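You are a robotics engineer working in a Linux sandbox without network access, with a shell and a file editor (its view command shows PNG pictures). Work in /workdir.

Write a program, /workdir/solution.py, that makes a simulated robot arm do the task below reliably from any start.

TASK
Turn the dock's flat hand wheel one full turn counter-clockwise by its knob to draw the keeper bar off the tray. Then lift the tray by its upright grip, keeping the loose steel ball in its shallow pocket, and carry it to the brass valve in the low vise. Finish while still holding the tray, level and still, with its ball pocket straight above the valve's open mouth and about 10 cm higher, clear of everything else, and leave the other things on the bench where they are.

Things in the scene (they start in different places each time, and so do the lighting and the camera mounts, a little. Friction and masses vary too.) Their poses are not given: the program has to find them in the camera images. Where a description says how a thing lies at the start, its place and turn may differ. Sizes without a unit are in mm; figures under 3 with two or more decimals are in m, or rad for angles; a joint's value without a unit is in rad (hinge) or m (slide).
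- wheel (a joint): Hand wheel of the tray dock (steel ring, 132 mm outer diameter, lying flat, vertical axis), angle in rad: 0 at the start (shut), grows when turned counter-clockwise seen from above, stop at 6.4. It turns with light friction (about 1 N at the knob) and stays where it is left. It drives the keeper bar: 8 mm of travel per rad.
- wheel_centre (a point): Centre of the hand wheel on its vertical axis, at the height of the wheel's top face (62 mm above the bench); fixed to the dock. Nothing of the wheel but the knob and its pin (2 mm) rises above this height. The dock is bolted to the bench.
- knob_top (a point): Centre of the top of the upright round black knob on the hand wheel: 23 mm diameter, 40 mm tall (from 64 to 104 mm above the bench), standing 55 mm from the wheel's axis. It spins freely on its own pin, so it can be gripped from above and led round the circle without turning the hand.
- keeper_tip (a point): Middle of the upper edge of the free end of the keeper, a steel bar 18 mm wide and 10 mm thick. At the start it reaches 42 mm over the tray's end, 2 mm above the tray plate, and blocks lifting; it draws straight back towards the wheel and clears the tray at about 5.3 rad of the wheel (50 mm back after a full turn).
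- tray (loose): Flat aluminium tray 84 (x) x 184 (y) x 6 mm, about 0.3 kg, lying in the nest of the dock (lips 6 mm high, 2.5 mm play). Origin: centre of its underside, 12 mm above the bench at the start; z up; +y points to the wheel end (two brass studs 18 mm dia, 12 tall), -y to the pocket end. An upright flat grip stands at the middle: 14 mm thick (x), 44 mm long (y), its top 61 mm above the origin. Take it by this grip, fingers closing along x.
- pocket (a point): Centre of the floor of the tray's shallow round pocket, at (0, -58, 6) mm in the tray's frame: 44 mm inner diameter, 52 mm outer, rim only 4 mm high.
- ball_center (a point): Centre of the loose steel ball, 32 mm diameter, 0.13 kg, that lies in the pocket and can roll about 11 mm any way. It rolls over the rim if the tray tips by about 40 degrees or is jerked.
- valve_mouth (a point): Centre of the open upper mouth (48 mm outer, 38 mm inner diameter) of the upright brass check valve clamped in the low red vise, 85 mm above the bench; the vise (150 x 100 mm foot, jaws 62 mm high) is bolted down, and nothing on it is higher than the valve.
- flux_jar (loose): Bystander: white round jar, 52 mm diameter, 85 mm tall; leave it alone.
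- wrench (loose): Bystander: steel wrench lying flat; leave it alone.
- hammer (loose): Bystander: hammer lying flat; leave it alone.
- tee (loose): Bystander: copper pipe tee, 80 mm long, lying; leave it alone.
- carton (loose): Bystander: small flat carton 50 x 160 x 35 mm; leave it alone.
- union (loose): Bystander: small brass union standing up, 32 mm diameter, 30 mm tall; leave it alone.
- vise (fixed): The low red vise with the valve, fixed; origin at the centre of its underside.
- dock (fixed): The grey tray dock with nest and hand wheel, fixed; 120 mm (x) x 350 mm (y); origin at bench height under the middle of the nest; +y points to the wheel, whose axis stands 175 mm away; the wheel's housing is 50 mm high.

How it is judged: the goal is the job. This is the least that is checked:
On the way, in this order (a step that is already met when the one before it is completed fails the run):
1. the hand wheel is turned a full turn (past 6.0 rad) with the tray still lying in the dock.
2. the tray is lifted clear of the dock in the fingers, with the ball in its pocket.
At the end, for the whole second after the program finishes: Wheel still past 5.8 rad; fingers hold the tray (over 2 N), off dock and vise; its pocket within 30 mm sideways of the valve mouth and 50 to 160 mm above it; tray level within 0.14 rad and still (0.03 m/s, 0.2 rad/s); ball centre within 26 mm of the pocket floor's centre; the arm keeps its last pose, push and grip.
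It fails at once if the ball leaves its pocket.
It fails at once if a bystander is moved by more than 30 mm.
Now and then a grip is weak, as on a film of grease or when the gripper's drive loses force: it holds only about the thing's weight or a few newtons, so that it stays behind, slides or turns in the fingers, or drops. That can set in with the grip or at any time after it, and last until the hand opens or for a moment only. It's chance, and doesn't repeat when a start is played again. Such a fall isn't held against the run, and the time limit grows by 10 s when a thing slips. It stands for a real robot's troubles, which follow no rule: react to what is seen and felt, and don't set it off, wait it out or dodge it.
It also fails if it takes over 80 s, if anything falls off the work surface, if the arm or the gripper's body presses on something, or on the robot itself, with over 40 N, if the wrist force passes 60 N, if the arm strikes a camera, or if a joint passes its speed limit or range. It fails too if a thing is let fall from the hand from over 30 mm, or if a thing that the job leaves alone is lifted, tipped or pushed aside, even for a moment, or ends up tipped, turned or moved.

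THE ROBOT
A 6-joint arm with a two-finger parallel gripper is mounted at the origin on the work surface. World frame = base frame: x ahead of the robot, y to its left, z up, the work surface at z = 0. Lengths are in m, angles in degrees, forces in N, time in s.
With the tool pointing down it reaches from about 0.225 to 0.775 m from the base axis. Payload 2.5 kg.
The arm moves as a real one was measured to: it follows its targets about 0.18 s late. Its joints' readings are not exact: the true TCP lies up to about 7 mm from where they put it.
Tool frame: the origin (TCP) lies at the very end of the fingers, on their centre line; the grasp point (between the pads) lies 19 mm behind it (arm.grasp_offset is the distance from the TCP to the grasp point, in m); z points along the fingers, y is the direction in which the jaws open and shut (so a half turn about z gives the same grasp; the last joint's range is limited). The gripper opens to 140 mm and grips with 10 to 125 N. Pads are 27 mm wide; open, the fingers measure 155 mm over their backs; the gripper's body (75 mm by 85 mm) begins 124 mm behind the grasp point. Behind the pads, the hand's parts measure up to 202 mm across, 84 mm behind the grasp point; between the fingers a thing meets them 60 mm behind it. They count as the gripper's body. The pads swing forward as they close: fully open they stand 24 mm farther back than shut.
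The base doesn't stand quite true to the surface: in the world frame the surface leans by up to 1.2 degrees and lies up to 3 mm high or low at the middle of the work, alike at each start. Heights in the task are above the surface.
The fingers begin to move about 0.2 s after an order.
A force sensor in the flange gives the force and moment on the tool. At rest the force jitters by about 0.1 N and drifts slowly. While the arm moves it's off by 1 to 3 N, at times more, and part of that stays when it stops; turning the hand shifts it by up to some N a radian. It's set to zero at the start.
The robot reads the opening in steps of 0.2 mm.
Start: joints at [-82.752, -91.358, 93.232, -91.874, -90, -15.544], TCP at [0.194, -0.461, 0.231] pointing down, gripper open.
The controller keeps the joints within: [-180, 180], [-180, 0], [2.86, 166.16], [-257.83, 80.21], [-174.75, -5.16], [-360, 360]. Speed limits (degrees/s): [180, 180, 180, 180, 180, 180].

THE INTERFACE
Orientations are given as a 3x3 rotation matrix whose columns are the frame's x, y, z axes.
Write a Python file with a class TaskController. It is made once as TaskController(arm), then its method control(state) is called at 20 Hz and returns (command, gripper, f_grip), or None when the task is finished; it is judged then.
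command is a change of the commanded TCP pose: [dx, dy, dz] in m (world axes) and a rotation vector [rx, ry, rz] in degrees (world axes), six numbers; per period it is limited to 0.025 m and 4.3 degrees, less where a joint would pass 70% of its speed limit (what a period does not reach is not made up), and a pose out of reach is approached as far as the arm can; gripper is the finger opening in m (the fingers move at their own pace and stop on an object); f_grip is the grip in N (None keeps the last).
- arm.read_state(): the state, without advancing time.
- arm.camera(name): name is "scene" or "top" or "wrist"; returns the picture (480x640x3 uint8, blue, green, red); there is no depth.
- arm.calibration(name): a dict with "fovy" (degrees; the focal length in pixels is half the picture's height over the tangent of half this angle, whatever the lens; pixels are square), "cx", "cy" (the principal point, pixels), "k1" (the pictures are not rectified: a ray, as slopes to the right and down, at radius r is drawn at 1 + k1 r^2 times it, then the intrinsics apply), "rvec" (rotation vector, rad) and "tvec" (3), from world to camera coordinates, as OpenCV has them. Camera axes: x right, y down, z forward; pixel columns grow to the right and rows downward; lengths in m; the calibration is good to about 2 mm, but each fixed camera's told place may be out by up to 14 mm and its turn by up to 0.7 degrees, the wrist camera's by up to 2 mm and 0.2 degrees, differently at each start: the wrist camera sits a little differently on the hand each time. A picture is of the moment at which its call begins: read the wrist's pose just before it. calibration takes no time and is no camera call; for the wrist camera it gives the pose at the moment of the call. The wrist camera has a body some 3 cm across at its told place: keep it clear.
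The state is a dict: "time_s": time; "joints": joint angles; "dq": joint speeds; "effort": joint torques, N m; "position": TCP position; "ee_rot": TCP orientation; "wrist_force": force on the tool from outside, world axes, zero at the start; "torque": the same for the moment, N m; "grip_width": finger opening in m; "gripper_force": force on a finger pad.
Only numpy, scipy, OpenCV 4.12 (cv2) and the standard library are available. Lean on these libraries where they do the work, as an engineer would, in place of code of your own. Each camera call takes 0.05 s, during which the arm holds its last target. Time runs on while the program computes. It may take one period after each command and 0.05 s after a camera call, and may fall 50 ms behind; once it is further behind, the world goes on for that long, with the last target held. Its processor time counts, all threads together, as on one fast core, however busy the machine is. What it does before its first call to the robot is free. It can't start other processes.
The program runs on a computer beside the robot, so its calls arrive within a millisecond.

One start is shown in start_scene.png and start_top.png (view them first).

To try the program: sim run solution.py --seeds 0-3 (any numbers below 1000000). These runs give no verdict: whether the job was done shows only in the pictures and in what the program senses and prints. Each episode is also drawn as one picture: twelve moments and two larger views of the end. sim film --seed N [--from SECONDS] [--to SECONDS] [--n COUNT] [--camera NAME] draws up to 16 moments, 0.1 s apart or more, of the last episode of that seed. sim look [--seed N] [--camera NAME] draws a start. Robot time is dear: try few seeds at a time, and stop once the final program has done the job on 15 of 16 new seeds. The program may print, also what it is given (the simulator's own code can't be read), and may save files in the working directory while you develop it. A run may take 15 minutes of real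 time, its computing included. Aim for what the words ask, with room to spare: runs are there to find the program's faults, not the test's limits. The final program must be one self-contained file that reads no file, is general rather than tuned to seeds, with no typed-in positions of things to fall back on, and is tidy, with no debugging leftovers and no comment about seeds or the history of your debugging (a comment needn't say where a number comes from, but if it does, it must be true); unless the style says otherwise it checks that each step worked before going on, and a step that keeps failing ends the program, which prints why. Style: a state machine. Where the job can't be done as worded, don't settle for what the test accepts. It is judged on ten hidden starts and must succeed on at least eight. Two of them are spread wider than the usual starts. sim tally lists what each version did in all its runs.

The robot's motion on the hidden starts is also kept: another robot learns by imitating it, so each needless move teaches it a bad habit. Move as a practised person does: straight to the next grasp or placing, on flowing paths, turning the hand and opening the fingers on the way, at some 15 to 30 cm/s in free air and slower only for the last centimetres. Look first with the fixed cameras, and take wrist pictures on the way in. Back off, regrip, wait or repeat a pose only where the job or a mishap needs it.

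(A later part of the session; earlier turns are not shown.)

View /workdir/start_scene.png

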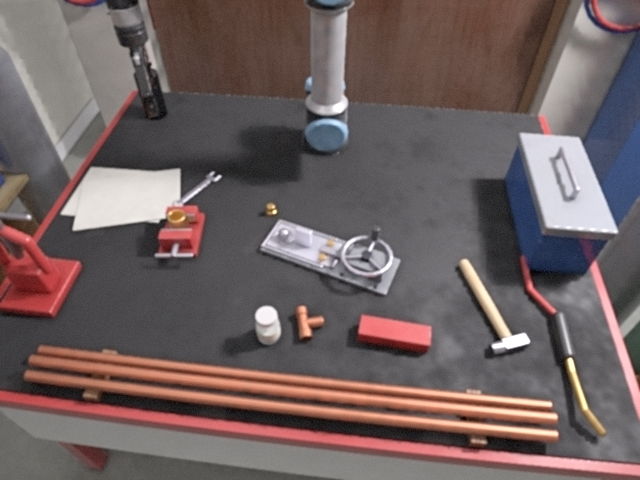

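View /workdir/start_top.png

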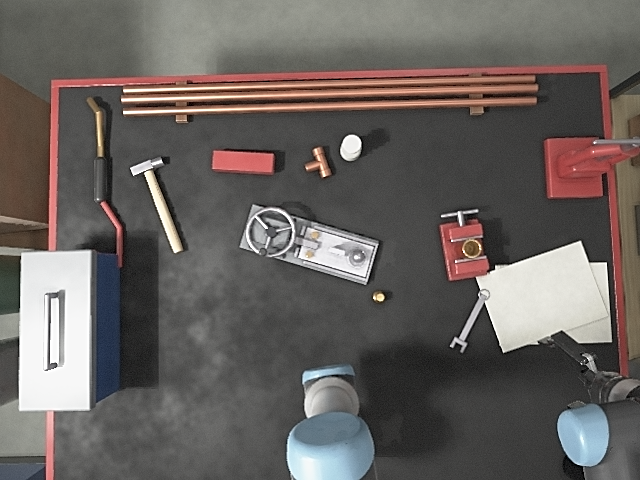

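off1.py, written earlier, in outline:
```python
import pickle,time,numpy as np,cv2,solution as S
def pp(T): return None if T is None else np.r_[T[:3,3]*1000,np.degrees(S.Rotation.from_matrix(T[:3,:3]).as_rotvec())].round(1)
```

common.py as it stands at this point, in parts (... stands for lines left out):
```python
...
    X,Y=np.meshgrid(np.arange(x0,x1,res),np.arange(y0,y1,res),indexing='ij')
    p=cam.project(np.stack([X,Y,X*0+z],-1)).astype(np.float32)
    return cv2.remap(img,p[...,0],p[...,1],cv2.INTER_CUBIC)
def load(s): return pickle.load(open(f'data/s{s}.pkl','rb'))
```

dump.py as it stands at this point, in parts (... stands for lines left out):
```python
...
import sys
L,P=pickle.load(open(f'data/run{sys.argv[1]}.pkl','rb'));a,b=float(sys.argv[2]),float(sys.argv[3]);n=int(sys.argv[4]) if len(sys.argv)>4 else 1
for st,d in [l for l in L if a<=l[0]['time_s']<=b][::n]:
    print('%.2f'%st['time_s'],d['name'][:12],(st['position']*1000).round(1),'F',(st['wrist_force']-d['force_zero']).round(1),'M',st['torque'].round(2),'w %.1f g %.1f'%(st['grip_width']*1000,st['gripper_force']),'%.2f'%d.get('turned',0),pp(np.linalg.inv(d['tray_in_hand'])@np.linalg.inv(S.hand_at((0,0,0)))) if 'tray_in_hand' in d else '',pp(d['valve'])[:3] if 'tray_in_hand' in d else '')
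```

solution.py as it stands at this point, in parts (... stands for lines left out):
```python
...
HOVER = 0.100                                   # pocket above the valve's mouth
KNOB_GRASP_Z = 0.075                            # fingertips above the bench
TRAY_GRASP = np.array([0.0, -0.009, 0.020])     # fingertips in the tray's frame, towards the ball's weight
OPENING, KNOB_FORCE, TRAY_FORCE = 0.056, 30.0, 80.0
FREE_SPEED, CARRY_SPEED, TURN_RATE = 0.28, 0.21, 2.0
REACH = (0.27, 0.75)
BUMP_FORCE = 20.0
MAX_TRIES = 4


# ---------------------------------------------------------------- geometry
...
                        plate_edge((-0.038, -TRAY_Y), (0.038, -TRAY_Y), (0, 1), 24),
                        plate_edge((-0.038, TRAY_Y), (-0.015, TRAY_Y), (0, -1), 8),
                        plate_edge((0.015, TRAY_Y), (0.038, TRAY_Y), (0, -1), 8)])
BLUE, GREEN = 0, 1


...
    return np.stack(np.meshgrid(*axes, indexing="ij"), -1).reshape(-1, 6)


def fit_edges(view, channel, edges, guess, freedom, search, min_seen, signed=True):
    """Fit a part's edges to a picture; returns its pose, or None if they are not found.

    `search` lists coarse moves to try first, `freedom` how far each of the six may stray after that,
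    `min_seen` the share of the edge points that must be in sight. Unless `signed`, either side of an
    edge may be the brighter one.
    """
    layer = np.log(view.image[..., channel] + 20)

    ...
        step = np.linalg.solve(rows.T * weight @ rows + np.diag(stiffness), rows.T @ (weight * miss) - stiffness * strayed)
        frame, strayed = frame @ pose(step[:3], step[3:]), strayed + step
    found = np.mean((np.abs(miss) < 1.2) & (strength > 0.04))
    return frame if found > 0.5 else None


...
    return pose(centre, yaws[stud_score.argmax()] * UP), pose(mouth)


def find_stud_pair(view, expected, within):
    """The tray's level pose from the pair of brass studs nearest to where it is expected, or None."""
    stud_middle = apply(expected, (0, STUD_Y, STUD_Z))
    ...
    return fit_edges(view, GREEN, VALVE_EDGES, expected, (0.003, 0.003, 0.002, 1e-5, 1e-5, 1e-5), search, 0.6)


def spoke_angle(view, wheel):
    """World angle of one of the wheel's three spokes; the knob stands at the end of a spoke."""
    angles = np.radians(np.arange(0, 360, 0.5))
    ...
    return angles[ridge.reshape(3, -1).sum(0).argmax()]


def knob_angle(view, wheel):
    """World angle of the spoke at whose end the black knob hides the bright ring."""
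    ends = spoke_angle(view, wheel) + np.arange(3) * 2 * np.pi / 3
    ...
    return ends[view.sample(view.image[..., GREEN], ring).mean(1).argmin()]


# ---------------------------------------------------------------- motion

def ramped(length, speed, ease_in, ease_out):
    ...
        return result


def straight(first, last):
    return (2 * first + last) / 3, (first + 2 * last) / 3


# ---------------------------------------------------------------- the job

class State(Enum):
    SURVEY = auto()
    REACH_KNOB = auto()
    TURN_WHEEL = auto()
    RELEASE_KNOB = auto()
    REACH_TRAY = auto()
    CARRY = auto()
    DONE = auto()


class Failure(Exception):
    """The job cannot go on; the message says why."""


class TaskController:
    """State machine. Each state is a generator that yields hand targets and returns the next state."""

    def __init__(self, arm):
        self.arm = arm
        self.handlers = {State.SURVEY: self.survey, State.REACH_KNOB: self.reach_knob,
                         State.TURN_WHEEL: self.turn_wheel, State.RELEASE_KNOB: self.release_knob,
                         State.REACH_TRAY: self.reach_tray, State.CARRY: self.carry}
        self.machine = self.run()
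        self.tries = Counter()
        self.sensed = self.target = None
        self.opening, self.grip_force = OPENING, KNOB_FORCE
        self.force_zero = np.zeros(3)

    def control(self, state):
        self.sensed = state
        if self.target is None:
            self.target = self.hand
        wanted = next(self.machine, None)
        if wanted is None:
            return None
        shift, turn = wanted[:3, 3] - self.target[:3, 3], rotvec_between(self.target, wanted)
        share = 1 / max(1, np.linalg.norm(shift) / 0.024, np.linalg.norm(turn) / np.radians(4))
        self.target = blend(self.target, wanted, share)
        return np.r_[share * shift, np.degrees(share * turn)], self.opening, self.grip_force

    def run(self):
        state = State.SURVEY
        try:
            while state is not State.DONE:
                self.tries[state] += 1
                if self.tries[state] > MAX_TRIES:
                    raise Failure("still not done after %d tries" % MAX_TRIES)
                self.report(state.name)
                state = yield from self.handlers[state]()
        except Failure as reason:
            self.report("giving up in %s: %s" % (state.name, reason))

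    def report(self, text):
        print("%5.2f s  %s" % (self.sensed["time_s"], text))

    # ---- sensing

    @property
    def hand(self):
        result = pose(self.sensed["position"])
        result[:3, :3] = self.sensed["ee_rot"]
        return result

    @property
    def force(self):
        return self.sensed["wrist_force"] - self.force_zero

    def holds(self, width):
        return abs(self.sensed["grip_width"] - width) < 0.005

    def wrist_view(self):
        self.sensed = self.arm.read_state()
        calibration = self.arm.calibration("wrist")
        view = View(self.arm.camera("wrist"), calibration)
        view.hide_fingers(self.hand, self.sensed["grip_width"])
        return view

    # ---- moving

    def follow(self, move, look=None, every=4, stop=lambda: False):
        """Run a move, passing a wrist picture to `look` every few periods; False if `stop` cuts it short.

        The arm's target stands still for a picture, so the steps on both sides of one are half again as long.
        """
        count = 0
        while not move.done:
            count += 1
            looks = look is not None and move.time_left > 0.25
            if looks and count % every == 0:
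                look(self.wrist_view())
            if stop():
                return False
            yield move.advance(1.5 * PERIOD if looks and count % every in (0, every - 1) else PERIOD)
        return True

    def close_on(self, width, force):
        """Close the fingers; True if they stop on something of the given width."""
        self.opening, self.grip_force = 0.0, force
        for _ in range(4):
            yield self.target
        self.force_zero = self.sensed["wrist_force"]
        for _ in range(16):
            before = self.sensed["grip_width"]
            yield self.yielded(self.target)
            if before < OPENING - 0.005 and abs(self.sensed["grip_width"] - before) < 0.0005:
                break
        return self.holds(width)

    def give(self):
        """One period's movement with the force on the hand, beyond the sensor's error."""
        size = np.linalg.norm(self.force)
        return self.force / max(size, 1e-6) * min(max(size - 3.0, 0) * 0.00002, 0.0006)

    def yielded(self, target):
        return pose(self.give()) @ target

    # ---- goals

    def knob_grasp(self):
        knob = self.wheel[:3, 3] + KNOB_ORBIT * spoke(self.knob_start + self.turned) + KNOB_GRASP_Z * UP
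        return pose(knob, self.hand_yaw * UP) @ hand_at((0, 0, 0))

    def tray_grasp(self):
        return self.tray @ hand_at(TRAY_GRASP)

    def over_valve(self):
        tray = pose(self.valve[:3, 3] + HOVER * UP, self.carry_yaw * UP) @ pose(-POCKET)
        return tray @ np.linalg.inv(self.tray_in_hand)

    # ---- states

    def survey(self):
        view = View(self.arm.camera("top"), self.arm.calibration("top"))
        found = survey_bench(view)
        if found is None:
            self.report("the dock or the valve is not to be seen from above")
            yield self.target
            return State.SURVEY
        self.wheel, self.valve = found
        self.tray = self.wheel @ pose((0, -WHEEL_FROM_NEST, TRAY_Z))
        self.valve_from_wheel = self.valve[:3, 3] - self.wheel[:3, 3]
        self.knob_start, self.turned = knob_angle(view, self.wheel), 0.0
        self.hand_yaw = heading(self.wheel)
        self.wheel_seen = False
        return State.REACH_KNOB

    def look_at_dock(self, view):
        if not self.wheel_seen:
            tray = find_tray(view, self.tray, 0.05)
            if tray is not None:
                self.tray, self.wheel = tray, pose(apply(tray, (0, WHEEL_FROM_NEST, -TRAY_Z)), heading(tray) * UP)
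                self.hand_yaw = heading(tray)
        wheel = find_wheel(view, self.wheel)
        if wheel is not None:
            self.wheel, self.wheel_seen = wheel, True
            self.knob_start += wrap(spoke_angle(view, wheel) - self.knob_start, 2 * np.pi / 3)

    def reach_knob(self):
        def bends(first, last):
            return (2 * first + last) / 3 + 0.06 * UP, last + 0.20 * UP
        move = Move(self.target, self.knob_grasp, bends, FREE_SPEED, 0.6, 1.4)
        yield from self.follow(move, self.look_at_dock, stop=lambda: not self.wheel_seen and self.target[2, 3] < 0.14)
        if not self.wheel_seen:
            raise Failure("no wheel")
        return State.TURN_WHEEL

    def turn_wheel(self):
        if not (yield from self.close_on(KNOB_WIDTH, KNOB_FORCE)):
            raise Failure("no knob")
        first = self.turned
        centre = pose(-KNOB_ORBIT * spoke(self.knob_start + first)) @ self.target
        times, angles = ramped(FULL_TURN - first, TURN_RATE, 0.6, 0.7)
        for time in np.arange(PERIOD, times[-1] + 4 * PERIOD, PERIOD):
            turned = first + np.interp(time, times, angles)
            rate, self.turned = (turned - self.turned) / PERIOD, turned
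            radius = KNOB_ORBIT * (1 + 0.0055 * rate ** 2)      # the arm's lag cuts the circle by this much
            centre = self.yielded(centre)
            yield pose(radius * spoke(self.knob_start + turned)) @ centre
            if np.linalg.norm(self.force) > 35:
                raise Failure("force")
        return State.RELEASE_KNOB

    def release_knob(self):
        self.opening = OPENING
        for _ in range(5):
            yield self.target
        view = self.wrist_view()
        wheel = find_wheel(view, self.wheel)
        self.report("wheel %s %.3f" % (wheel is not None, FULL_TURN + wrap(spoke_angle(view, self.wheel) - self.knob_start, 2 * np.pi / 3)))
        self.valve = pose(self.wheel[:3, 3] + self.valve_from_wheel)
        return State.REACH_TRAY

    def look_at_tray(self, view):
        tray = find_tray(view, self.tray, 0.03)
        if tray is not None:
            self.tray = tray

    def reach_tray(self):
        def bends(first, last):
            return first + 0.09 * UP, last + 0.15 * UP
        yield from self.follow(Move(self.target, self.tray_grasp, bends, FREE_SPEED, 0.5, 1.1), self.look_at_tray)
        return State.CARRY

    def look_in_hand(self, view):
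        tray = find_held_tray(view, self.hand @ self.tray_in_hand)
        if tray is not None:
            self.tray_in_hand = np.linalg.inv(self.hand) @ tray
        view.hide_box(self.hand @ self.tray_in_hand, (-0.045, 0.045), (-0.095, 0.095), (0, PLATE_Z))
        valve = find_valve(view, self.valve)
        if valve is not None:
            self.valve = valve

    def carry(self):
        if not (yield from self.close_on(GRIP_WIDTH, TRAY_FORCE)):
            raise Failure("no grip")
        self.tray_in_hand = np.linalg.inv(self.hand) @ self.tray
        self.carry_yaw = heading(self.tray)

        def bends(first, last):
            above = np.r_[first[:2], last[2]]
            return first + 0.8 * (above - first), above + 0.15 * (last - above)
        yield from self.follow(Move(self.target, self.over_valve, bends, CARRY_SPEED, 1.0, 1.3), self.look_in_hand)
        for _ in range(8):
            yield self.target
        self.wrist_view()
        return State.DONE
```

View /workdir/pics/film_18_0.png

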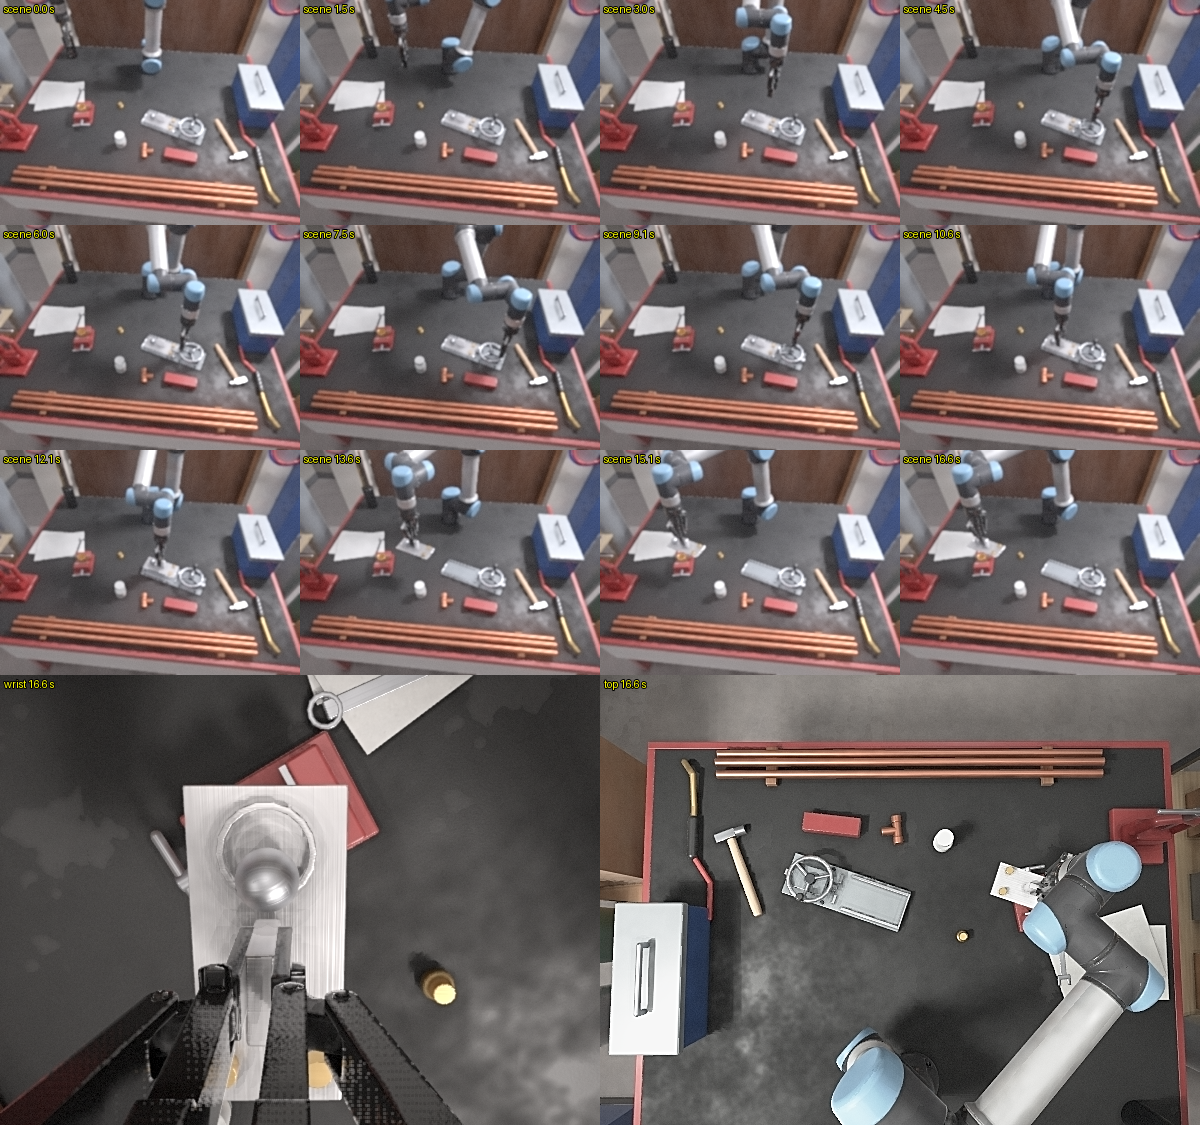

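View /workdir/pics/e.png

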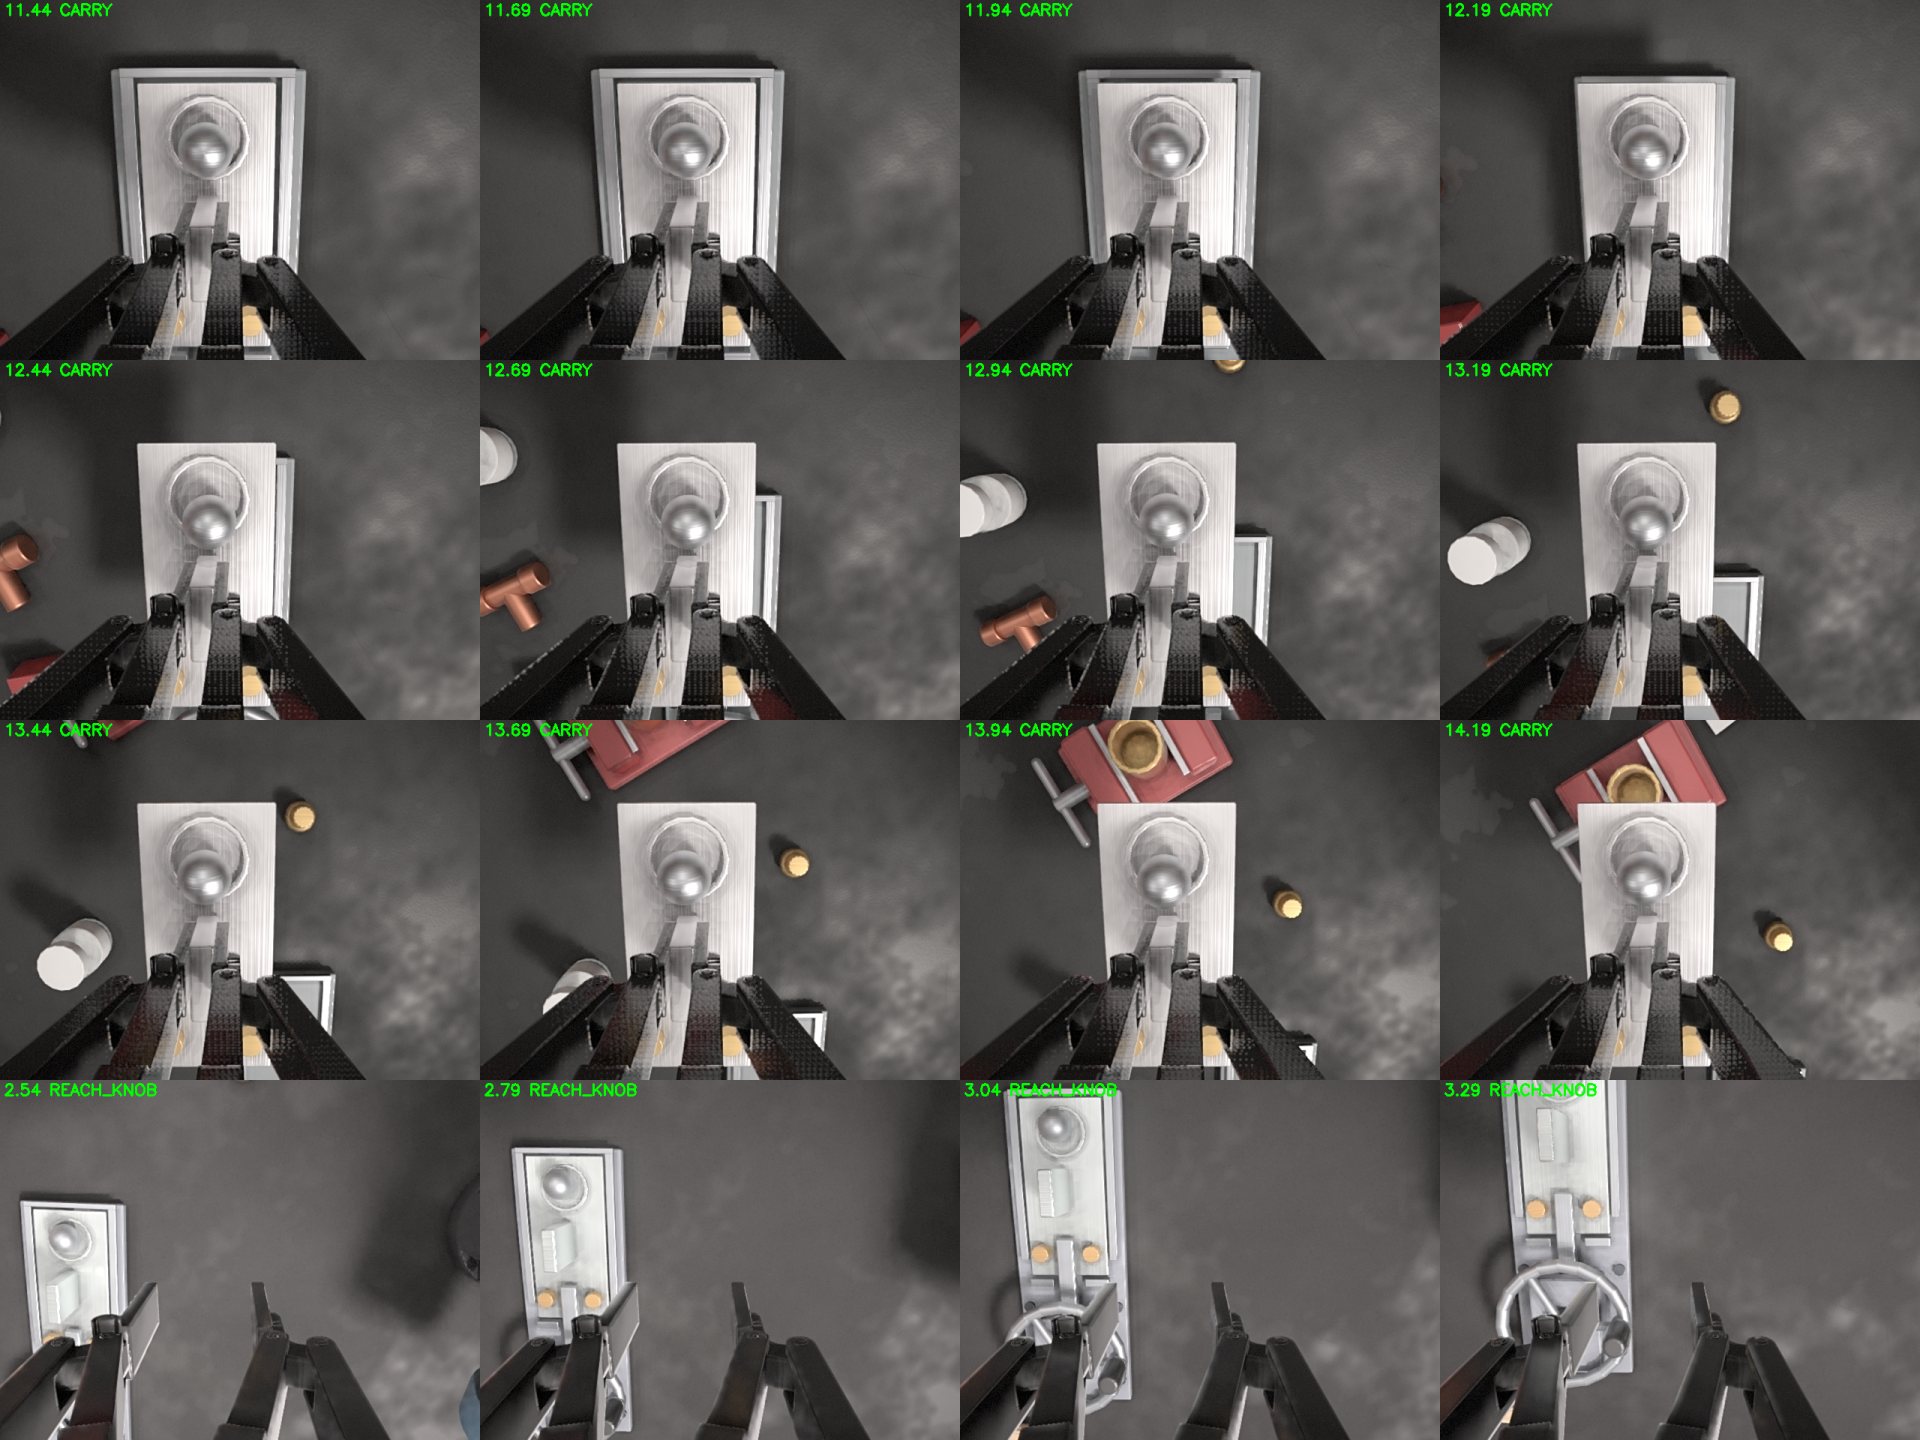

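```bash
cd /workdir; python3 - <<'E'
s=open('solution.py').read()

# ---- constants
s=s.replace("""OPENING, KNOB_FORCE, TRAY_FORCE = 0.056, 30.0, 80.0
FREE_SPEED, CARRY_SPEED, TURN_RATE = 0.28, 0.21, 2.0
REACH = (0.27, 0.75)
BUMP_FORCE = 20.0
MAX_TRIES = 4
""","""OPENING, WIDE_OPEN = 0.056, 0.140
KNOB_FORCE, TRAY_FORCE, FULL_FORCE = 25.0, 50.0, 125.0
FREE_SPEED, CARRY_SPEED, TURN_RATE = 0.28, 0.21, 2.0
REACH = (0.27, 0.75)                            # distances from the base axis kept to at the valve
BUMP_FORCE, JAM_FORCE, TOUCH_FORCE = 20.0, 32.0, 6.0
SLIP_SHIFT, SLIP_PITCH = 0.006, 0.07            # a change in the fingers that counts as a slip
MAX_SHIFT, MAX_PITCH = 0.022, 0.40              # the most that is made up for without a new grip
MAX_TRIES = 5
""")
s=s.replace("BLUE, GREEN = 0, 1","BALL_EDGES = circle_edge(BALL_RADIUS, 0, False, 40)\nBLUE, GREEN = 0, 1")
s=s.replace("search, min_seen, signed=True):","search, min_seen, min_found, signed=True):")
s=s.replace("""    `min_seen` the share of the edge points that must be in sight. Unless `signed`, either side of an
    edge may be the brighter one.
""","""    `min_seen` the share of the edge points that must be in sight and `min_found` the share of those
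    that must lie on an edge. Unless `signed`, either side of an edge may be the brighter one.
""")
s=s.replace("return frame if found > 0.5 else None","return frame if found >= min_found else None")

a=s.index("def find_stud_pair");b=s.index("def spoke_angle")
s=s[:a]+'''def first_found(results):
    return next((result for result in results if result is not None), None)


def find_studs(view, expected, within):
    """A level frame midway between the pair of brass studs nearest to where they are expected, or None."""
    middle = apply(expected, (0, STUD_Y, STUD_Z))
    _, _, stats, centroids = cv2.connectedComponentsWithStats((view.brass() > 0.06).astype(np.uint8))
    sizes = stats[:, cv2.CC_STAT_AREA] / (np.pi * (STUD_RADIUS * view.focal / (view.eye[2] - middle[2])) ** 2)
    blobs = centroids[(sizes > 0.7) & (sizes < 2.0)]
    if len(blobs) < 2:
        return None
    best = None
    for first, second in combinations(view.at_height(blobs, middle[2]), 2):
        across = second - first
        scale = 2 * STUD_X / np.linalg.norm(across)     # their known spacing gives the distance
        centre = view.eye + scale * ((first + second) / 2 - view.eye)
        distance = np.linalg.norm(centre - middle)
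        if abs(scale - 1) < 0.15 and distance < within:
            yaw = heading(expected) + wrap(np.arctan2(across[1], across[0]) - heading(expected), np.pi)
            best, within = pose(centre, yaw * UP), distance
    return best


def fit_tray(view, guess, roll_freedom=0.005):
    """Pose of the tray lying at rest, from a guess that is good to a few millimetres."""
    search = offsets((0, 0.003, 0.001), (1, 0.003, 0.001), (2, 0.008, 0.004), (5, 0.03, 0.01))
    return fit_edges(view, BLUE, TRAY_EDGES, guess, (0.003, 0.003, 0.005, 0.02, roll_freedom, 0.03), search, 0.3, 0.75)


def find_tray(view, expected, within):
    """Pose of the tray lying flat near where it is expected."""
    studs = find_studs(view, expected, within)
    return None if studs is None else fit_tray(view, studs @ pose((0, -STUD_Y, -STUD_Z)))


def find_fallen_tray(view, expected):
    """Pose of the tray after a fall: it may have moved, turned round and come to lie aslant."""
    studs = find_studs(view, expected, 0.25)
    if studs is None:
        return None
    return first_found(fit_tray(view, studs @ pose((0, 0, 0), yaw * UP) @ pose((0, 0, 0), (pitch, roll, 0))
                                @ pose((0, -STUD_Y, -STUD_Z)), roll_freedom=0.05)
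                       for yaw, roll, pitch in product((0, np.pi), (0, 0.15, -0.15), (0, 0.1, -0.1, 0.2, -0.2, 0.3, -0.3)))


def find_held_tray(view, expected):
    """Pose of the tray between the pads, where it can only slide and pitch."""
    def fit(guess, search):
        return fit_edges(view, BLUE, TRAY_EDGES, guess, (0.001, 0.005, 0.005, 0.06, 0.002, 0.01), search, 0.25, 0.75)

    def attempts():
        yield fit(expected, offsets())
        pads = pose(TRAY_GRASP + 0.02 * UP)
        search = offsets((1, 0.015, 0.001), (2, 0.012, 0.004), (3, 0.12, 0.04))
        for slide, pitch in product((-0.008, -0.028), (0, 0.25, -0.25, 0.5, -0.5)):
            yield fit(expected @ pads @ pose(slide * UP, (pitch, 0, 0)) @ np.linalg.inv(pads), search)
    return first_found(attempts())


def ball_in_pocket(view, tray):
    search = offsets((0, BALL_PLAY, 0.001), (1, BALL_PLAY, 0.001))
    return fit_edges(view, BLUE, BALL_EDGES, tray @ pose(POCKET + BALL_RADIUS * UP),
                     (0.002, 0.002, 0.003, 1e-5, 1e-5, 1e-5), search, 0.4, 0.5) is not None


def find_wheel(view, expected):
    search = offsets((0, 0.006, 0.00075), (1, 0.006, 0.00075))
    return fit_edges(view, GREEN, WHEEL_EDGES, expected, (0.003, 0.003, 0.001, 1e-5, 1e-5, 1e-5), search, 0.55, 0.5, signed=False)


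def find_valve(view, expected):
    search = offsets((0, 0.020, 0.001), (1, 0.020, 0.001))
    guess = pose((*expected[:2, 3], VALVE_Z))
    return fit_edges(view, GREEN, VALVE_EDGES, guess, (0.003, 0.003, 0.004, 1e-5, 1e-5, 1e-5), search, 0.6, 0.6)


'''+s[b:]

a=s.index("def knob_angle");b=s.index("# ---------------------------------------------------------------- motion")
s=s[:a]+'''def knob_angle(view, wheel, expected=None):
    """World angle of the spoke at whose end the black knob hides the bright ring."""
    ends = spoke_angle(view, wheel) + np.arange(3) * 2 * np.pi / 3
    angles = ends[:, None] + np.radians(np.arange(-60, 61, 2))
    ring = wheel[:3, 3] + HUB_Z * UP + 0.059 * spoke(angles)
    green, seen = view.sample(view.image[..., GREEN], ring), view.sees(ring)
    brightness = np.where(seen, green / np.median(green[seen]), 0.75)[:, 27:34].mean(1)
    if expected is None:
        return ends[brightness.argmin()]
    off = wrap(ends - expected)
    return expected + off[(brightness + 0.1 * np.abs(off)).argmin()]


'''+s[b:]

a=s.index("def straight(")
s=s[:a]+'''def straight(first, last):
    return (2 * first + last) / 3, (first + 2 * last) / 3


def sweep_in(first, last):
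    """Across the bench and down from above."""
    return (first + last) / 2 + 0.06 * UP, last + 0.22 * UP


def arch(first, last):
    """Up from one grasp and down on to another, over whatever stands on the dock."""
    top = max(min(first[2], last[2]) + 0.13, first[2] - 0.03, last[2] + 0.10)
    return np.r_[first[:2], top], np.r_[last[:2], top]


def up_and_over(first, last):
    above = np.r_[first[:2], last[2]]
    return first + 0.8 * (above - first), above + 0.15 * (last - above)


def over_and_down(first, last):
    return up_and_over(last, first)[::-1]


# ---------------------------------------------------------------- the job

class State(Enum):
    SURVEY = auto()
    REACH_KNOB = auto()
    GRIP_KNOB = auto()
    TURN_WHEEL = auto()
    CHECK_WHEEL = auto()
    REACH_TRAY = auto()
    GRIP_TRAY = auto()
    CARRY = auto()
    HOLD = auto()
    PUT_BACK = auto()
    RELEASE_TRAY = auto()
    FIND_TRAY = auto()
    DONE = auto()


class Failure(Exception):
    """The job cannot go on; the message says why."""


def change_in_fingers(before, after):
    """How far the tray has slid and turned between two poses of the hand in the tray's frame."""
    return np.linalg.norm(after[:3, 3] - before[:3, 3]), np.linalg.norm(rotvec_between(before, after))


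class TaskController:
    """State machine. Each state is a generator that yields hand targets and returns the next state."""

    def __init__(self, arm):
        self.arm = arm
        self.machine = self.run()
        self.tries = Counter()
        self.trouble = ""

        self.sensed = None                  # latest robot state
        self.target = None                  # commanded pose of the hand
        self.last_shift = np.zeros(3)
        self.opening, self.grip_force = OPENING, KNOB_FORCE
        self.force_zero = np.zeros(3)       # force reading with the hand empty

        self.wheel = self.tray = self.valve = None
        self.valve_from_wheel = None
        self.tray_seen = self.wheel_seen = self.valve_seen = self.wheel_turned = False
        self.knob = self.knob_start = None  # world angle of the knob, counted on through the turn
        self.grasp = self.seen_grasp = None  # hand in the tray's frame: as planned with, and as last seen
        self.carry_yaw = None
        self.slips = self.unseen = self.weak_periods = 0

    def control(self, state):
        self.sensed = state
        if self.target is None:
            self.target = self.hand
        wanted = next(self.machine, None)
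        if wanted is None:
            return None
        shift, turn = wanted[:3, 3] - self.target[:3, 3], rotvec_between(self.target, wanted)
        share = 1 / max(1, np.linalg.norm(shift) / 0.024, np.linalg.norm(turn) / np.radians(4))
        self.target, self.last_shift = blend(self.target, wanted, share), share * shift
        return np.r_[share * shift, np.degrees(share * turn)], self.opening, self.grip_force

    def run(self):
        state = State.SURVEY
        try:
            while state is not State.DONE:
                self.tries[state] += 1
                if self.tries[state] > MAX_TRIES:
                    raise Failure(f"{MAX_TRIES} tries were not enough; last trouble: {self.trouble}")
                self.report(state.name)
                state = yield from getattr(self, state.name.lower())()
        except Failure as reason:
            self.report(f"giving up in {state.name}: {reason}")

    def report(self, text):
        print(f"{self.sensed['time_s']:6.2f} s  {text}")

    def mishap(self, trouble, next_state):
        self.trouble = trouble
        self.report(trouble)
        return next_state

    # ---- sensing

    @property
    def hand(self):
        result = pose(self.sensed["position"])
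        result[:3, :3] = self.sensed["ee_rot"]
        return result

    @property
    def force(self):
        return self.sensed["wrist_force"] - self.force_zero

    def bumped(self):
        return np.linalg.norm(self.force) > BUMP_FORCE

    def holds(self, width):
        return -0.007 < self.sensed["grip_width"] - width < 0.005

    def wrist_view(self):
        self.sensed = self.arm.read_state()
        calibration = self.arm.calibration("wrist")
        view = View(self.arm.camera("wrist"), calibration)
        view.hide_fingers(self.hand, self.sensed["grip_width"])
        return view

    def place_dock_by(self, tray):
        self.tray, self.tray_seen = tray, True
        self.wheel = pose(apply(tray, (0, WHEEL_FROM_NEST, -TRAY_Z)), heading(tray) * UP)

    def look_at_dock(self, view):
        """The tray is in sight first and places the wheel; the wheel's own edges then refine that."""
        if not self.wheel_seen:
            tray = find_tray(view, self.tray, 0.06)
            if tray is not None:
                self.place_dock_by(tray)
        wheel = find_wheel(view, self.wheel) if self.tray_seen else None
        if wheel is not None:
            self.wheel, self.wheel_seen = wheel, True
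            self.knob = knob_angle(view, wheel, self.knob)

    def look_at_tray(self, view):
        tray = find_tray(view, self.tray, 0.03)
        if tray is None and self.tray_seen:
            tray = fit_tray(view, self.tray)
        if tray is not None:
            self.tray, self.tray_seen = tray, True

    def look_in_hand(self, view):
        """Watch the tray in the fingers, and the valve as it comes into sight beside the tray."""
        tray = find_held_tray(view, self.hand @ np.linalg.inv(self.seen_grasp))
        self.unseen = self.unseen + 1 if tray is None else 0
        if tray is None:
            return
        self.seen_grasp = np.linalg.inv(tray) @ self.hand
        shift, pitch = change_in_fingers(self.grasp, self.seen_grasp)
        if shift > SLIP_SHIFT or pitch > SLIP_PITCH:
            self.report(f"the tray slipped by {1000 * shift:.0f} mm and {np.degrees(pitch):.0f} degrees")
            self.grasp, self.grip_force = self.seen_grasp, FULL_FORCE
            self.slips += 1
        if not self.valve_seen:
            view.hide_box(tray, (-TRAY_X - 0.003, TRAY_X + 0.003), (-TRAY_Y - 0.003, TRAY_Y + 0.003), (0, PLATE_Z))
            valve = find_valve(view, self.valve)
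            if valve is not None:
                self.valve, self.valve_seen = valve, True

    def carrying_trouble(self):
        """What, if anything, calls for a new grip; to be asked once a period.

        A slip that stops is made up for with the hand, unless the tray can be set straight down again.
        """
        weak = self.sensed["gripper_force"] < 0.3 * TRAY_FORCE
        self.weak_periods = self.weak_periods + 1 if weak else 0
        shift, pitch = change_in_fingers(hand_at(TRAY_GRASP), self.grasp)
        just_lifted = np.linalg.norm((self.hand - self.tray_grasp())[:2, 3]) < 0.03
        if not self.holds(GRIP_WIDTH):
            return "the tray has left the fingers"
        if self.force[2] < -BUMP_FORCE:
            return "something holds the tray down"
        if self.weak_periods > (1 if just_lifted else 8):
            return "the grip has lost its force"
        if self.slips > (0 if just_lifted else 2) or shift > MAX_SHIFT or pitch > MAX_PITCH:
            return "the tray does not stay put in the fingers"
        if self.unseen > 2:
            return "the tray is not to be seen in the fingers"
        return None

    # ---- moving

    def follow(self, move, look=None, stop=lambda: None, look_from=np.inf):
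        """Run a move; returns what `stop` says if that cuts it short, else None.

        In the last `look_from` seconds `look` gets a wrist picture every fourth period. The arm's target
        stands still for a picture, so the steps before and after one are half as long again.
        """
        count = 0
        while not move.done:
            looking = look is not None and 0.15 < move.time_left < look_from
            count = count + 1 if looking else 1
            if count % 4 == 0:
                look(self.wrist_view())
            reason = stop()
            if reason:
                return reason
            yield move.advance(1.5 * PERIOD if count % 4 in (0, 3) else PERIOD)
        return None

    def brake(self):
        shift = self.last_shift
        for share in (0.7, 0.5, 0.3, 0.1):
            yield pose(share * shift) @ self.target

    def back_off(self):
        """Take the load off at once, then rise."""
        yield self.hand
        above = pose(0.04 * UP) @ self.target
        yield from self.follow(Move(self.target, lambda: above, straight, FREE_SPEED, 0.3, 0.4))

    def reach(self, goal, look, look_from=np.inf):
        """Take the open hand to a grasp; returns the trouble that cut this short, or None."""
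        self.opening = OPENING
        offset = np.linalg.inv(goal()) @ self.target
        distance = np.linalg.norm(offset[:2, 3])
        if distance > 0.4:
            move = Move(self.target, goal, sweep_in, FREE_SPEED, 0.6, 1.4)
        elif abs(offset[1, 3]) < 0.008 and distance < 0.04:     # already in line with the gap between the pads
            move = Move(self.target, goal, straight, FREE_SPEED, 0.3, 0.6)
        else:
            move = Move(self.target, goal, arch, FREE_SPEED, 0.5, 1.1)

        def trouble():
            if self.bumped():
                return "the hand ran into something"
            if not self.tray_seen and self.last_shift[2] < 0 and self.target[2, 3] < 0.13:
                return "the wrist camera has not found the tray"
            return None
        reason = yield from self.follow(move, look, trouble, look_from)
        if reason:
            yield from self.back_off()
        return reason

    def yielded(self, target):
        """The target moved for one period with the force on the hand, as far as that exceeds the sensor's error."""
        size = np.linalg.norm(self.force)
        return pose(self.force / max(size, 1e-6) * np.clip((size - 3.0) * 0.00002, 0, 0.0006)) @ target

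    def close_on(self, width, force):
        """Close the fingers; True once they press on something of the given width."""
        self.opening, self.grip_force = 0.0, force
        for _ in range(4):                  # the arm comes to rest while the fingers have yet to start
            yield self.target
        self.force_zero = self.sensed["wrist_force"]
        for _ in range(14):
            before = self.sensed["grip_width"]
            yield self.yielded(self.target)
            stopped = abs(self.sensed["grip_width"] - before) < 0.0005
            if stopped and self.holds(width) and self.sensed["gripper_force"] > 0.5 * force:
                return True
        return False

    def release(self):
        self.opening = OPENING
        for _ in range(20):
            if self.sensed["grip_width"] > OPENING - 0.012:
                return
            yield self.target
        raise Failure("the fingers do not open")

    # ---- goals

    def knob_grasp(self):
        knob = self.wheel[:3, 3] + KNOB_ORBIT * spoke(self.knob) + KNOB_GRASP_Z * UP
        return pose(knob, heading(self.wheel) * UP) @ hand_at((0, 0, 0))

    def tray_grasp(self):
        return self.tray @ hand_at(TRAY_GRASP)

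    def hand_for(self, tray):
        """Where the hand must be for the held tray to have a pose, leaning by MAX_PITCH at most."""
        upright = hand_at(self.grasp[:3, 3])
        lean = np.linalg.norm(rotvec_between(upright, self.grasp))
        return tray @ blend(upright, self.grasp, MAX_PITCH / max(lean, MAX_PITCH))

    def over_valve(self, yaw):
        return self.hand_for(pose(self.valve[:3, 3] + HOVER * UP, yaw * UP) @ pose(-POCKET))

    def yaw_within_reach(self):
        """The tray's present heading, or the nearest one that keeps the hand within reach at the valve."""
        def overreach(yaw):
            distance = np.linalg.norm(self.over_valve(yaw)[:2, 3])
            return max(REACH[0] - distance, distance - REACH[1], 0)
        return min(heading(self.tray) + np.radians(sorted(range(-90, 91, 10), key=abs)), key=overreach)

    # ---- states

    def survey(self):
        camera = "top" if self.tries[State.SURVEY] % 2 else "scene"
        view = View(self.arm.camera(camera), self.arm.calibration(camera))
        found = survey_bench(view)
        if found is None:
            yield self.target
            return self.mishap(f"the {camera} camera does not show both dock and valve", State.SURVEY)
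        self.wheel, self.valve = found
        self.tray = self.wheel @ pose((0, -WHEEL_FROM_NEST, TRAY_Z))
        self.valve_from_wheel = self.valve[:3, 3] - self.wheel[:3, 3]
        self.knob = knob_angle(view, self.wheel)
        return State.REACH_KNOB

    def reach_knob(self):
        trouble = yield from self.reach(self.knob_grasp, self.look_at_dock, look_from=2.0)
        if trouble:
            return self.mishap(trouble, State.FIND_TRAY)
        if self.knob_start is None:
            self.knob_start = self.knob
            # The fixed camera's error at the wheel is much the same at the valve.
            self.valve[:2, 3] = (self.wheel[:3, 3] + self.valve_from_wheel)[:2]
        return State.GRIP_KNOB

    def grip_knob(self):
        if (yield from self.close_on(KNOB_WIDTH, KNOB_FORCE)):
            return State.TURN_WHEEL
        return self.mishap("no firm grip on the knob", State.CHECK_WHEEL)

    def turn_wheel(self):
        first = angle = self.knob
        centre = pose(-KNOB_ORBIT * spoke(first)) @ self.target
        times, angles = ramped(self.knob_start + FULL_TURN - first, TURN_RATE, 0.6, 0.7)
        for time in np.arange(PERIOD, times[-1] + PERIOD, PERIOD):
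            step = first + np.interp(time, times, angles) - angle
            angle += step
            radius = KNOB_ORBIT * (1 + 0.0055 * (step / PERIOD) ** 2)   # the arm's lag cuts the circle by this much
            centre = self.yielded(centre)
            yield pose(radius * spoke(angle)) @ centre

            crank = self.sensed["position"] - centre[:3, 3]
            self.knob += wrap(np.arctan2(crank[1], crank[0]) - self.knob)
            if not self.holds(KNOB_WIDTH) or np.linalg.norm(self.force) > JAM_FORCE:
                trouble = "the wheel resists" if self.holds(KNOB_WIDTH) else "the knob has left the fingers"
                self.opening = OPENING
                yield self.hand
                return self.mishap(trouble, State.CHECK_WHEEL)
        return State.CHECK_WHEEL

    def check_wheel(self):
        yield from self.release()
        view = self.wrist_view()
        wheel = find_wheel(view, self.wheel)
        if wheel is not None:
            self.wheel = wheel
        self.knob = knob_angle(view, self.wheel, self.knob)
        turned = self.knob - self.knob_start
        if turned < FULL_TURN - TURN_SHORTFALL:
            return self.mishap(f"the wheel has turned only {turned:.2f} rad", State.REACH_KNOB)
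        self.report(f"the wheel has turned {turned:.2f} rad")
        self.wheel_turned = True
        return State.REACH_TRAY

    def reach_tray(self):
        trouble = yield from self.reach(self.tray_grasp, self.look_at_tray)
        return self.mishap(trouble, State.FIND_TRAY) if trouble else State.GRIP_TRAY

    def grip_tray(self):
        self.grasp = self.seen_grasp = hand_at(TRAY_GRASP)
        self.slips = self.unseen = self.weak_periods = 0
        self.carry_yaw = self.yaw_within_reach()
        if (yield from self.close_on(GRIP_WIDTH, TRAY_FORCE)):
            return State.CARRY
        return self.mishap("no firm grip on the tray", State.RELEASE_TRAY)

    def carry(self):
        move = Move(self.target, lambda: self.over_valve(self.carry_yaw), up_and_over, CARRY_SPEED, 1.0, 1.3)
        trouble = yield from self.follow(move, self.look_in_hand, self.carrying_trouble)
        if not trouble:
            return State.HOLD
        yield from self.brake() if not self.bumped() else [self.hand]
        return self.mishap(trouble, State.PUT_BACK)

    def hold(self):
        """Let the arm settle, and check that the tray is level, in place and still has its ball."""
        slips = self.slips
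        for period in range(1, 7):
            yield self.target
            if period % 3 == 0:
                view = self.wrist_view()
                self.look_in_hand(view)
            trouble = self.carrying_trouble()
            if trouble:
                return self.mishap(trouble, State.PUT_BACK)
        tray = self.hand @ np.linalg.inv(self.seen_grasp)
        offset = apply(tray, POCKET) - self.valve[:3, 3]
        tilt = np.arccos(min(tray[2, 2], 1))
        if self.slips > slips or tilt > 0.06 or np.linalg.norm(offset - HOVER * UP) > 0.01:
            self.grasp = self.seen_grasp
            return self.mishap("the tray is not at rest, level, over the valve", State.CARRY)
        if not ball_in_pocket(view, tray):
            raise Failure("the ball is not to be seen in its pocket")
        self.report(f"done: pocket {1000 * offset[2]:.0f} mm above the valve, "
                    f"{1000 * np.linalg.norm(offset[:2]):.0f} mm aside, tilt {np.degrees(tilt):.1f} degrees")
        return State.DONE

    def put_back(self):
        """Set the tray down where it was taken from, the one place known to be free, for a new grip."""
        rest = pose(0.001 * UP) @ self.tray
        move = Move(self.target, lambda: self.hand_for(rest), over_and_down, CARRY_SPEED, 0.5, 1.1)

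        def look(view):
            self.look_in_hand(view)
            self.grasp = self.seen_grasp

        def ended():
            return not self.holds(GRIP_WIDTH) or (self.force[2] > TOUCH_FORCE and self.sensed["position"][2] < 0.12)
        if (yield from self.follow(move, look, ended)):
            yield self.hand
        if not self.holds(GRIP_WIDTH):
            self.tray = pose((*self.sensed["position"][:2], 0), heading(self.tray) * UP)
            return self.mishap("the tray has dropped", State.FIND_TRAY)
        return State.RELEASE_TRAY

    def release_tray(self):
        yield from self.release()
        view = self.wrist_view()
        held = self.hand @ np.linalg.inv(self.seen_grasp)
        tray = first_found(fit_tray(view, guess) for guess in (self.tray, held))
        if tray is None:
            return self.mishap("the tray does not lie where it was let go", State.FIND_TRAY)
        self.tray = tray
        return State.REACH_TRAY

    def find_tray(self):
        """Look down on the tray from above, with the fingers out of the way."""
        lookout = pose((*self.tray[:2, 3], 0.19), heading(self.tray) * UP) @ hand_at((0, 0.05, 0))
        move = Move(self.target, lambda: lookout, up_and_over, FREE_SPEED, 0.4, 0.5)
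        while not move.done:
            self.opening = WIDE_OPEN if self.sensed["position"][2] > 0.12 else OPENING
            yield move.advance(PERIOD)
        for _ in range(20):
            yield self.target
            if self.sensed["grip_width"] > WIDE_OPEN - 0.01:
                break
        view = self.wrist_view()
        tray = find_fallen_tray(view, self.tray)
        if tray is None:
            return self.mishap("the tray is not to be seen", State.FIND_TRAY)
        if not self.wheel_turned:
            self.place_dock_by(tray)
            self.wheel_seen = False
            return State.REACH_KNOB
        if not ball_in_pocket(view, tray):
            raise Failure("the ball has left its pocket")
        self.tray = tray
        return State.REACH_TRAY
'''
open('solution.py','w').write(s)
E
sed -i "s/pp(np.linalg.inv(d\['tray_in_hand'\])@np.linalg.inv(S.hand_at((0,0,0)))) if 'tray_in_hand' in d/pp(d['seen_grasp']@np.linalg.inv(S.hand_at((0,0,0)))) if 'seen_grasp' in d/; s/if 'tray_in_hand' in d/if 'seen_grasp' in d/; s/d.get('turned',0)/(d.get('knob',0)-d.get('knob_start',0))/" dump.py
cat > off2.py <<'E'
from off1 import *
for s in range(12):
    d=pickle.load(open(f'data/s{s}.pkl','rb'));o=[]
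    for n in('top','scene'):
        v=S.View(*d[n]);f=S.survey_bench(v)
        o.append(None if f is None else (pp(f[0])[[0,1,5]],pp(f[1])[:2],float(np.degrees(S.wrap(S.knob_angle(v,f[0])-S.heading(f[0])-np.pi)).round(1))))
    print(s,*o)
L,P=pickle.load(open('data/run0.pkl','rb'))
for im,c,st,n,d in P[1:]:
    v,H=mk((im,c,st));t=time.process_time()
    if 'tray_in_hand' in d:
        T=S.find_held_tray(v,H@np.linalg.inv(S.hand_at(S.TRAY_GRASP)));print(d['name'],None if T is None else (pp(np.linalg.inv(T)@H@np.linalg.inv(S.hand_at((0,0,0)))),S.ball_in_pocket(v,T),S.ball_in_pocket(v,T@S.pose((0.025,0,0)))),round(time.process_time()-t,3))
    elif st['time_s']>2.3:
        W=S.find_wheel(v,d['wheel']);print(d['name'],pp(S.find_tray(v,d['tray'],.06)),pp(S.fit_tray(v,d['tray'])),pp(S.find_fallen_tray(v,d['tray'])),None if W is None else round(S.wrap(S.knob_angle(v,W)-d['knob_start']),3))
E
OPENBLAS_NUM_THREADS=1 python3 off2.py
```

```text
0 (array([566., 280., -19.]), array([ 494., -342.]), 0.0) (array([532., 284., -16.]), array([ 486., -338.]), -3.5)
1 (array([478., 336.,   6.]), array([ 594., -236.]), -0.0) (array([492., 318.,  10.]), array([ 632., -250.]), -4.5)
2 (array([496., 292.,  11.]), array([ 464., -176.]), 0.5) (array([476., 298.,  15.]), array([ 470., -158.]), -2.0)
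3 (array([554.,  84.,   8.]), array([ 504., -306.]), 0.5) (array([556.,  92.,  11.]), array([ 524., -288.]), -2.0)
4 (array([632., 104.,  -7.]), array([ 478., -318.]), -0.5) (array([622., 100.,  -4.]), array([ 490., -328.]), -2.0)
5 (array([586., 240., -19.]), array([ 566., -320.]), 1.0) (array([580., 234., -16.]), array([ 584., -326.]), -2.5)
6 (array([662.,  78., -28.]), array([ 614., -270.]), 0.0) (array([668.,  82., -25.]), array([ 634., -262.]), -1.5)
7 (array([500., 102., -11.]), array([ 636., -286.]), 1.5) (array([486., 114.,  -8.]), array([ 638., -274.]), -1.5)
8 (array([518., 238., -20.]), array([ 518., -174.]), 1.5) (array([532., 238., -17.]), array([ 544., -170.]), -2.5)
9 (array([588., 294.,  -4.]), array([ 638., -164.]), 1.0) (array([560., 296.,   0.]), array([ 634., -158.]), -3.0)
10 (array([578., 170., -10.]), array([ 470., -240.]), 0.0) (array([578., 182.,  -7.]), array([ 490., -224.]), -3.0)
11 (array([604., 144., -44.]), array([ 558., -368.]), 2.0) (array([606., 134., -41.]), array([ 578., -380.]), -2.0)
REACH_KNOB None [499.3 109.5  17.    0.8  -0.2 -18.4] None None
REACH_KNOB None [500.3 109.6  17.8   0.5  -0.1 -18.4] None None
REACH_KNOB [501.4 110.   17.9   0.5  -0.2 -18.5] [501.4 109.9  17.6   0.6  -0.2 -18.5] [501.4 109.9  17.5   0.7  -1.1 -18.5] None
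REACH_KNOB [502.  110.   18.4   1.1  -0.2 -18.5] [502.  110.   18.4   1.2  -0.3 -18.4] [501.8 110.   19.    1.2   0.3 -18.4] 0.052
REACH_KNOB [502.2 110.4  19.    0.5  -0.1 -18.6] [502.3 110.4  18.8   0.8  -0.1 -18.6] [502.3 110.4  18.7   0.4  -0.3 -18.7] -0.044
REACH_KNOB [502.6 110.4  18.1   0.3  -0.  -18.6] [502.6 110.4  17.8   0.7  -0.1 -18.6] [502.5 110.4  18.6   0.4   0.4 -18.6] 0.0
REACH_KNOB [502.2 110.5  18.7   0.3  -0.  -18.8] [502.2 110.5  18.3   0.5  -0.1 -18.8] [502.1 110.5  18.9   0.3   0.2 -18.8] -0.009
RELEASE_KNOB [502.6 110.4  18.1   0.3  -0.1 -18.6] [502.7 110.4  17.7   0.7  -0.1 -18.6] [502.5 110.4  18.8   0.5   0.5 -18.6] -0.026
REACH_TRAY [502.6 110.3  18.    0.4  -0.1 -18.7] [502.7 110.3  17.7   0.6  -0.1 -18.6] [502.4 110.4  18.7   0.5   0.5 -18.6] 0.044
REACH_TRAY [502.5 110.4  18.6   0.2  -0.  -18.7] [502.5 110.4  18.4   0.3  -0.  -18.7] [502.3 110.4  19.1   0.4   0.4 -18.8] 0.0
REACH_TRAY [502.3 110.3  18.5   0.6  -0.1 -18.5] [502.3 110.3  18.6   0.6  -0.1 -18.6] [502.5 110.3  17.4   0.2  -1.4 -18.6] 0.0
REACH_TRAY [501.4 109.4  18.3   1.1  -0.2 -18.5] [501.4 109.4  18.3   1.1  -0.2 -18.5] [501.5 109.6  17.8   0.8  -0.9 -18.5] None
REACH_TRAY [501.  109.9  17.    0.7  -0.2 -18.5] [501.  109.9  17.    0.7  -0.2 -18.5] [501.  109.9  16.9   0.7  -0.5 -18.5] None
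REACH_TRAY [500.7 110.   16.5   0.8  -0.1 -18.6] [500.7 110.   16.4   0.8  -0.2 -18.6] [500.7 110.   16.5   0.8  -0.  -18.6] None
CARRY (array([ 0. , -9.1, 20.4, -0.8, -0. , -0.2]), True, False) 0.007
CARRY (array([ 0.1, -9. , 20.3, -0.5, -0. , -0.2]), False, False) 0.007
CARRY (array([-0.1, -9.1, 21.5, -0.4, -0. , -0.1]), False, False) 0.007
CARRY (array([-0.9, -9.4, 16.6, -0.7, -0. , -0.1]), False, False) 0.007
CARRY (array([-0.3, -9.1, 20.4, -0.6, -0. , -0.1]), False, False) 0.007
CARRY (array([-0.2, -9.2, 21. , -0. , -0. , -0.1]), False, False) 0.007
CARRY (array([-0.1, -9.2, 21.1,  0.1, -0. , -0.2]), False, False) 0.007
CARRY (array([-0. , -9.1, 20.4, -0.4, -0. , -0.2]), False, False) 0.007
CARRY (array([ 0. , -9. , 20.4, -0.5, -0. , -0.2]), False, False) 0.007
CARRY (array([ 0. , -8.9, 20.5, -0.4, -0. , -0.2]), False, False) 0.007
CARRY (array([ 0.1, -9.1, 20.4, -0.6, -0. , -0.3]), False, False) 0.007
CARRY (array([-0. , -9.3, 20.4, -0.6,  0. , -0.2]), False, False) 0.007
CARRY (array([ 0. , -9.1, 20.5, -0.9, -0. , -0.3]), False, False) 0.007
CARRY (array([-0. , -8.9, 20.5, -1. , -0. , -0.3]), False, False) 0.007
```

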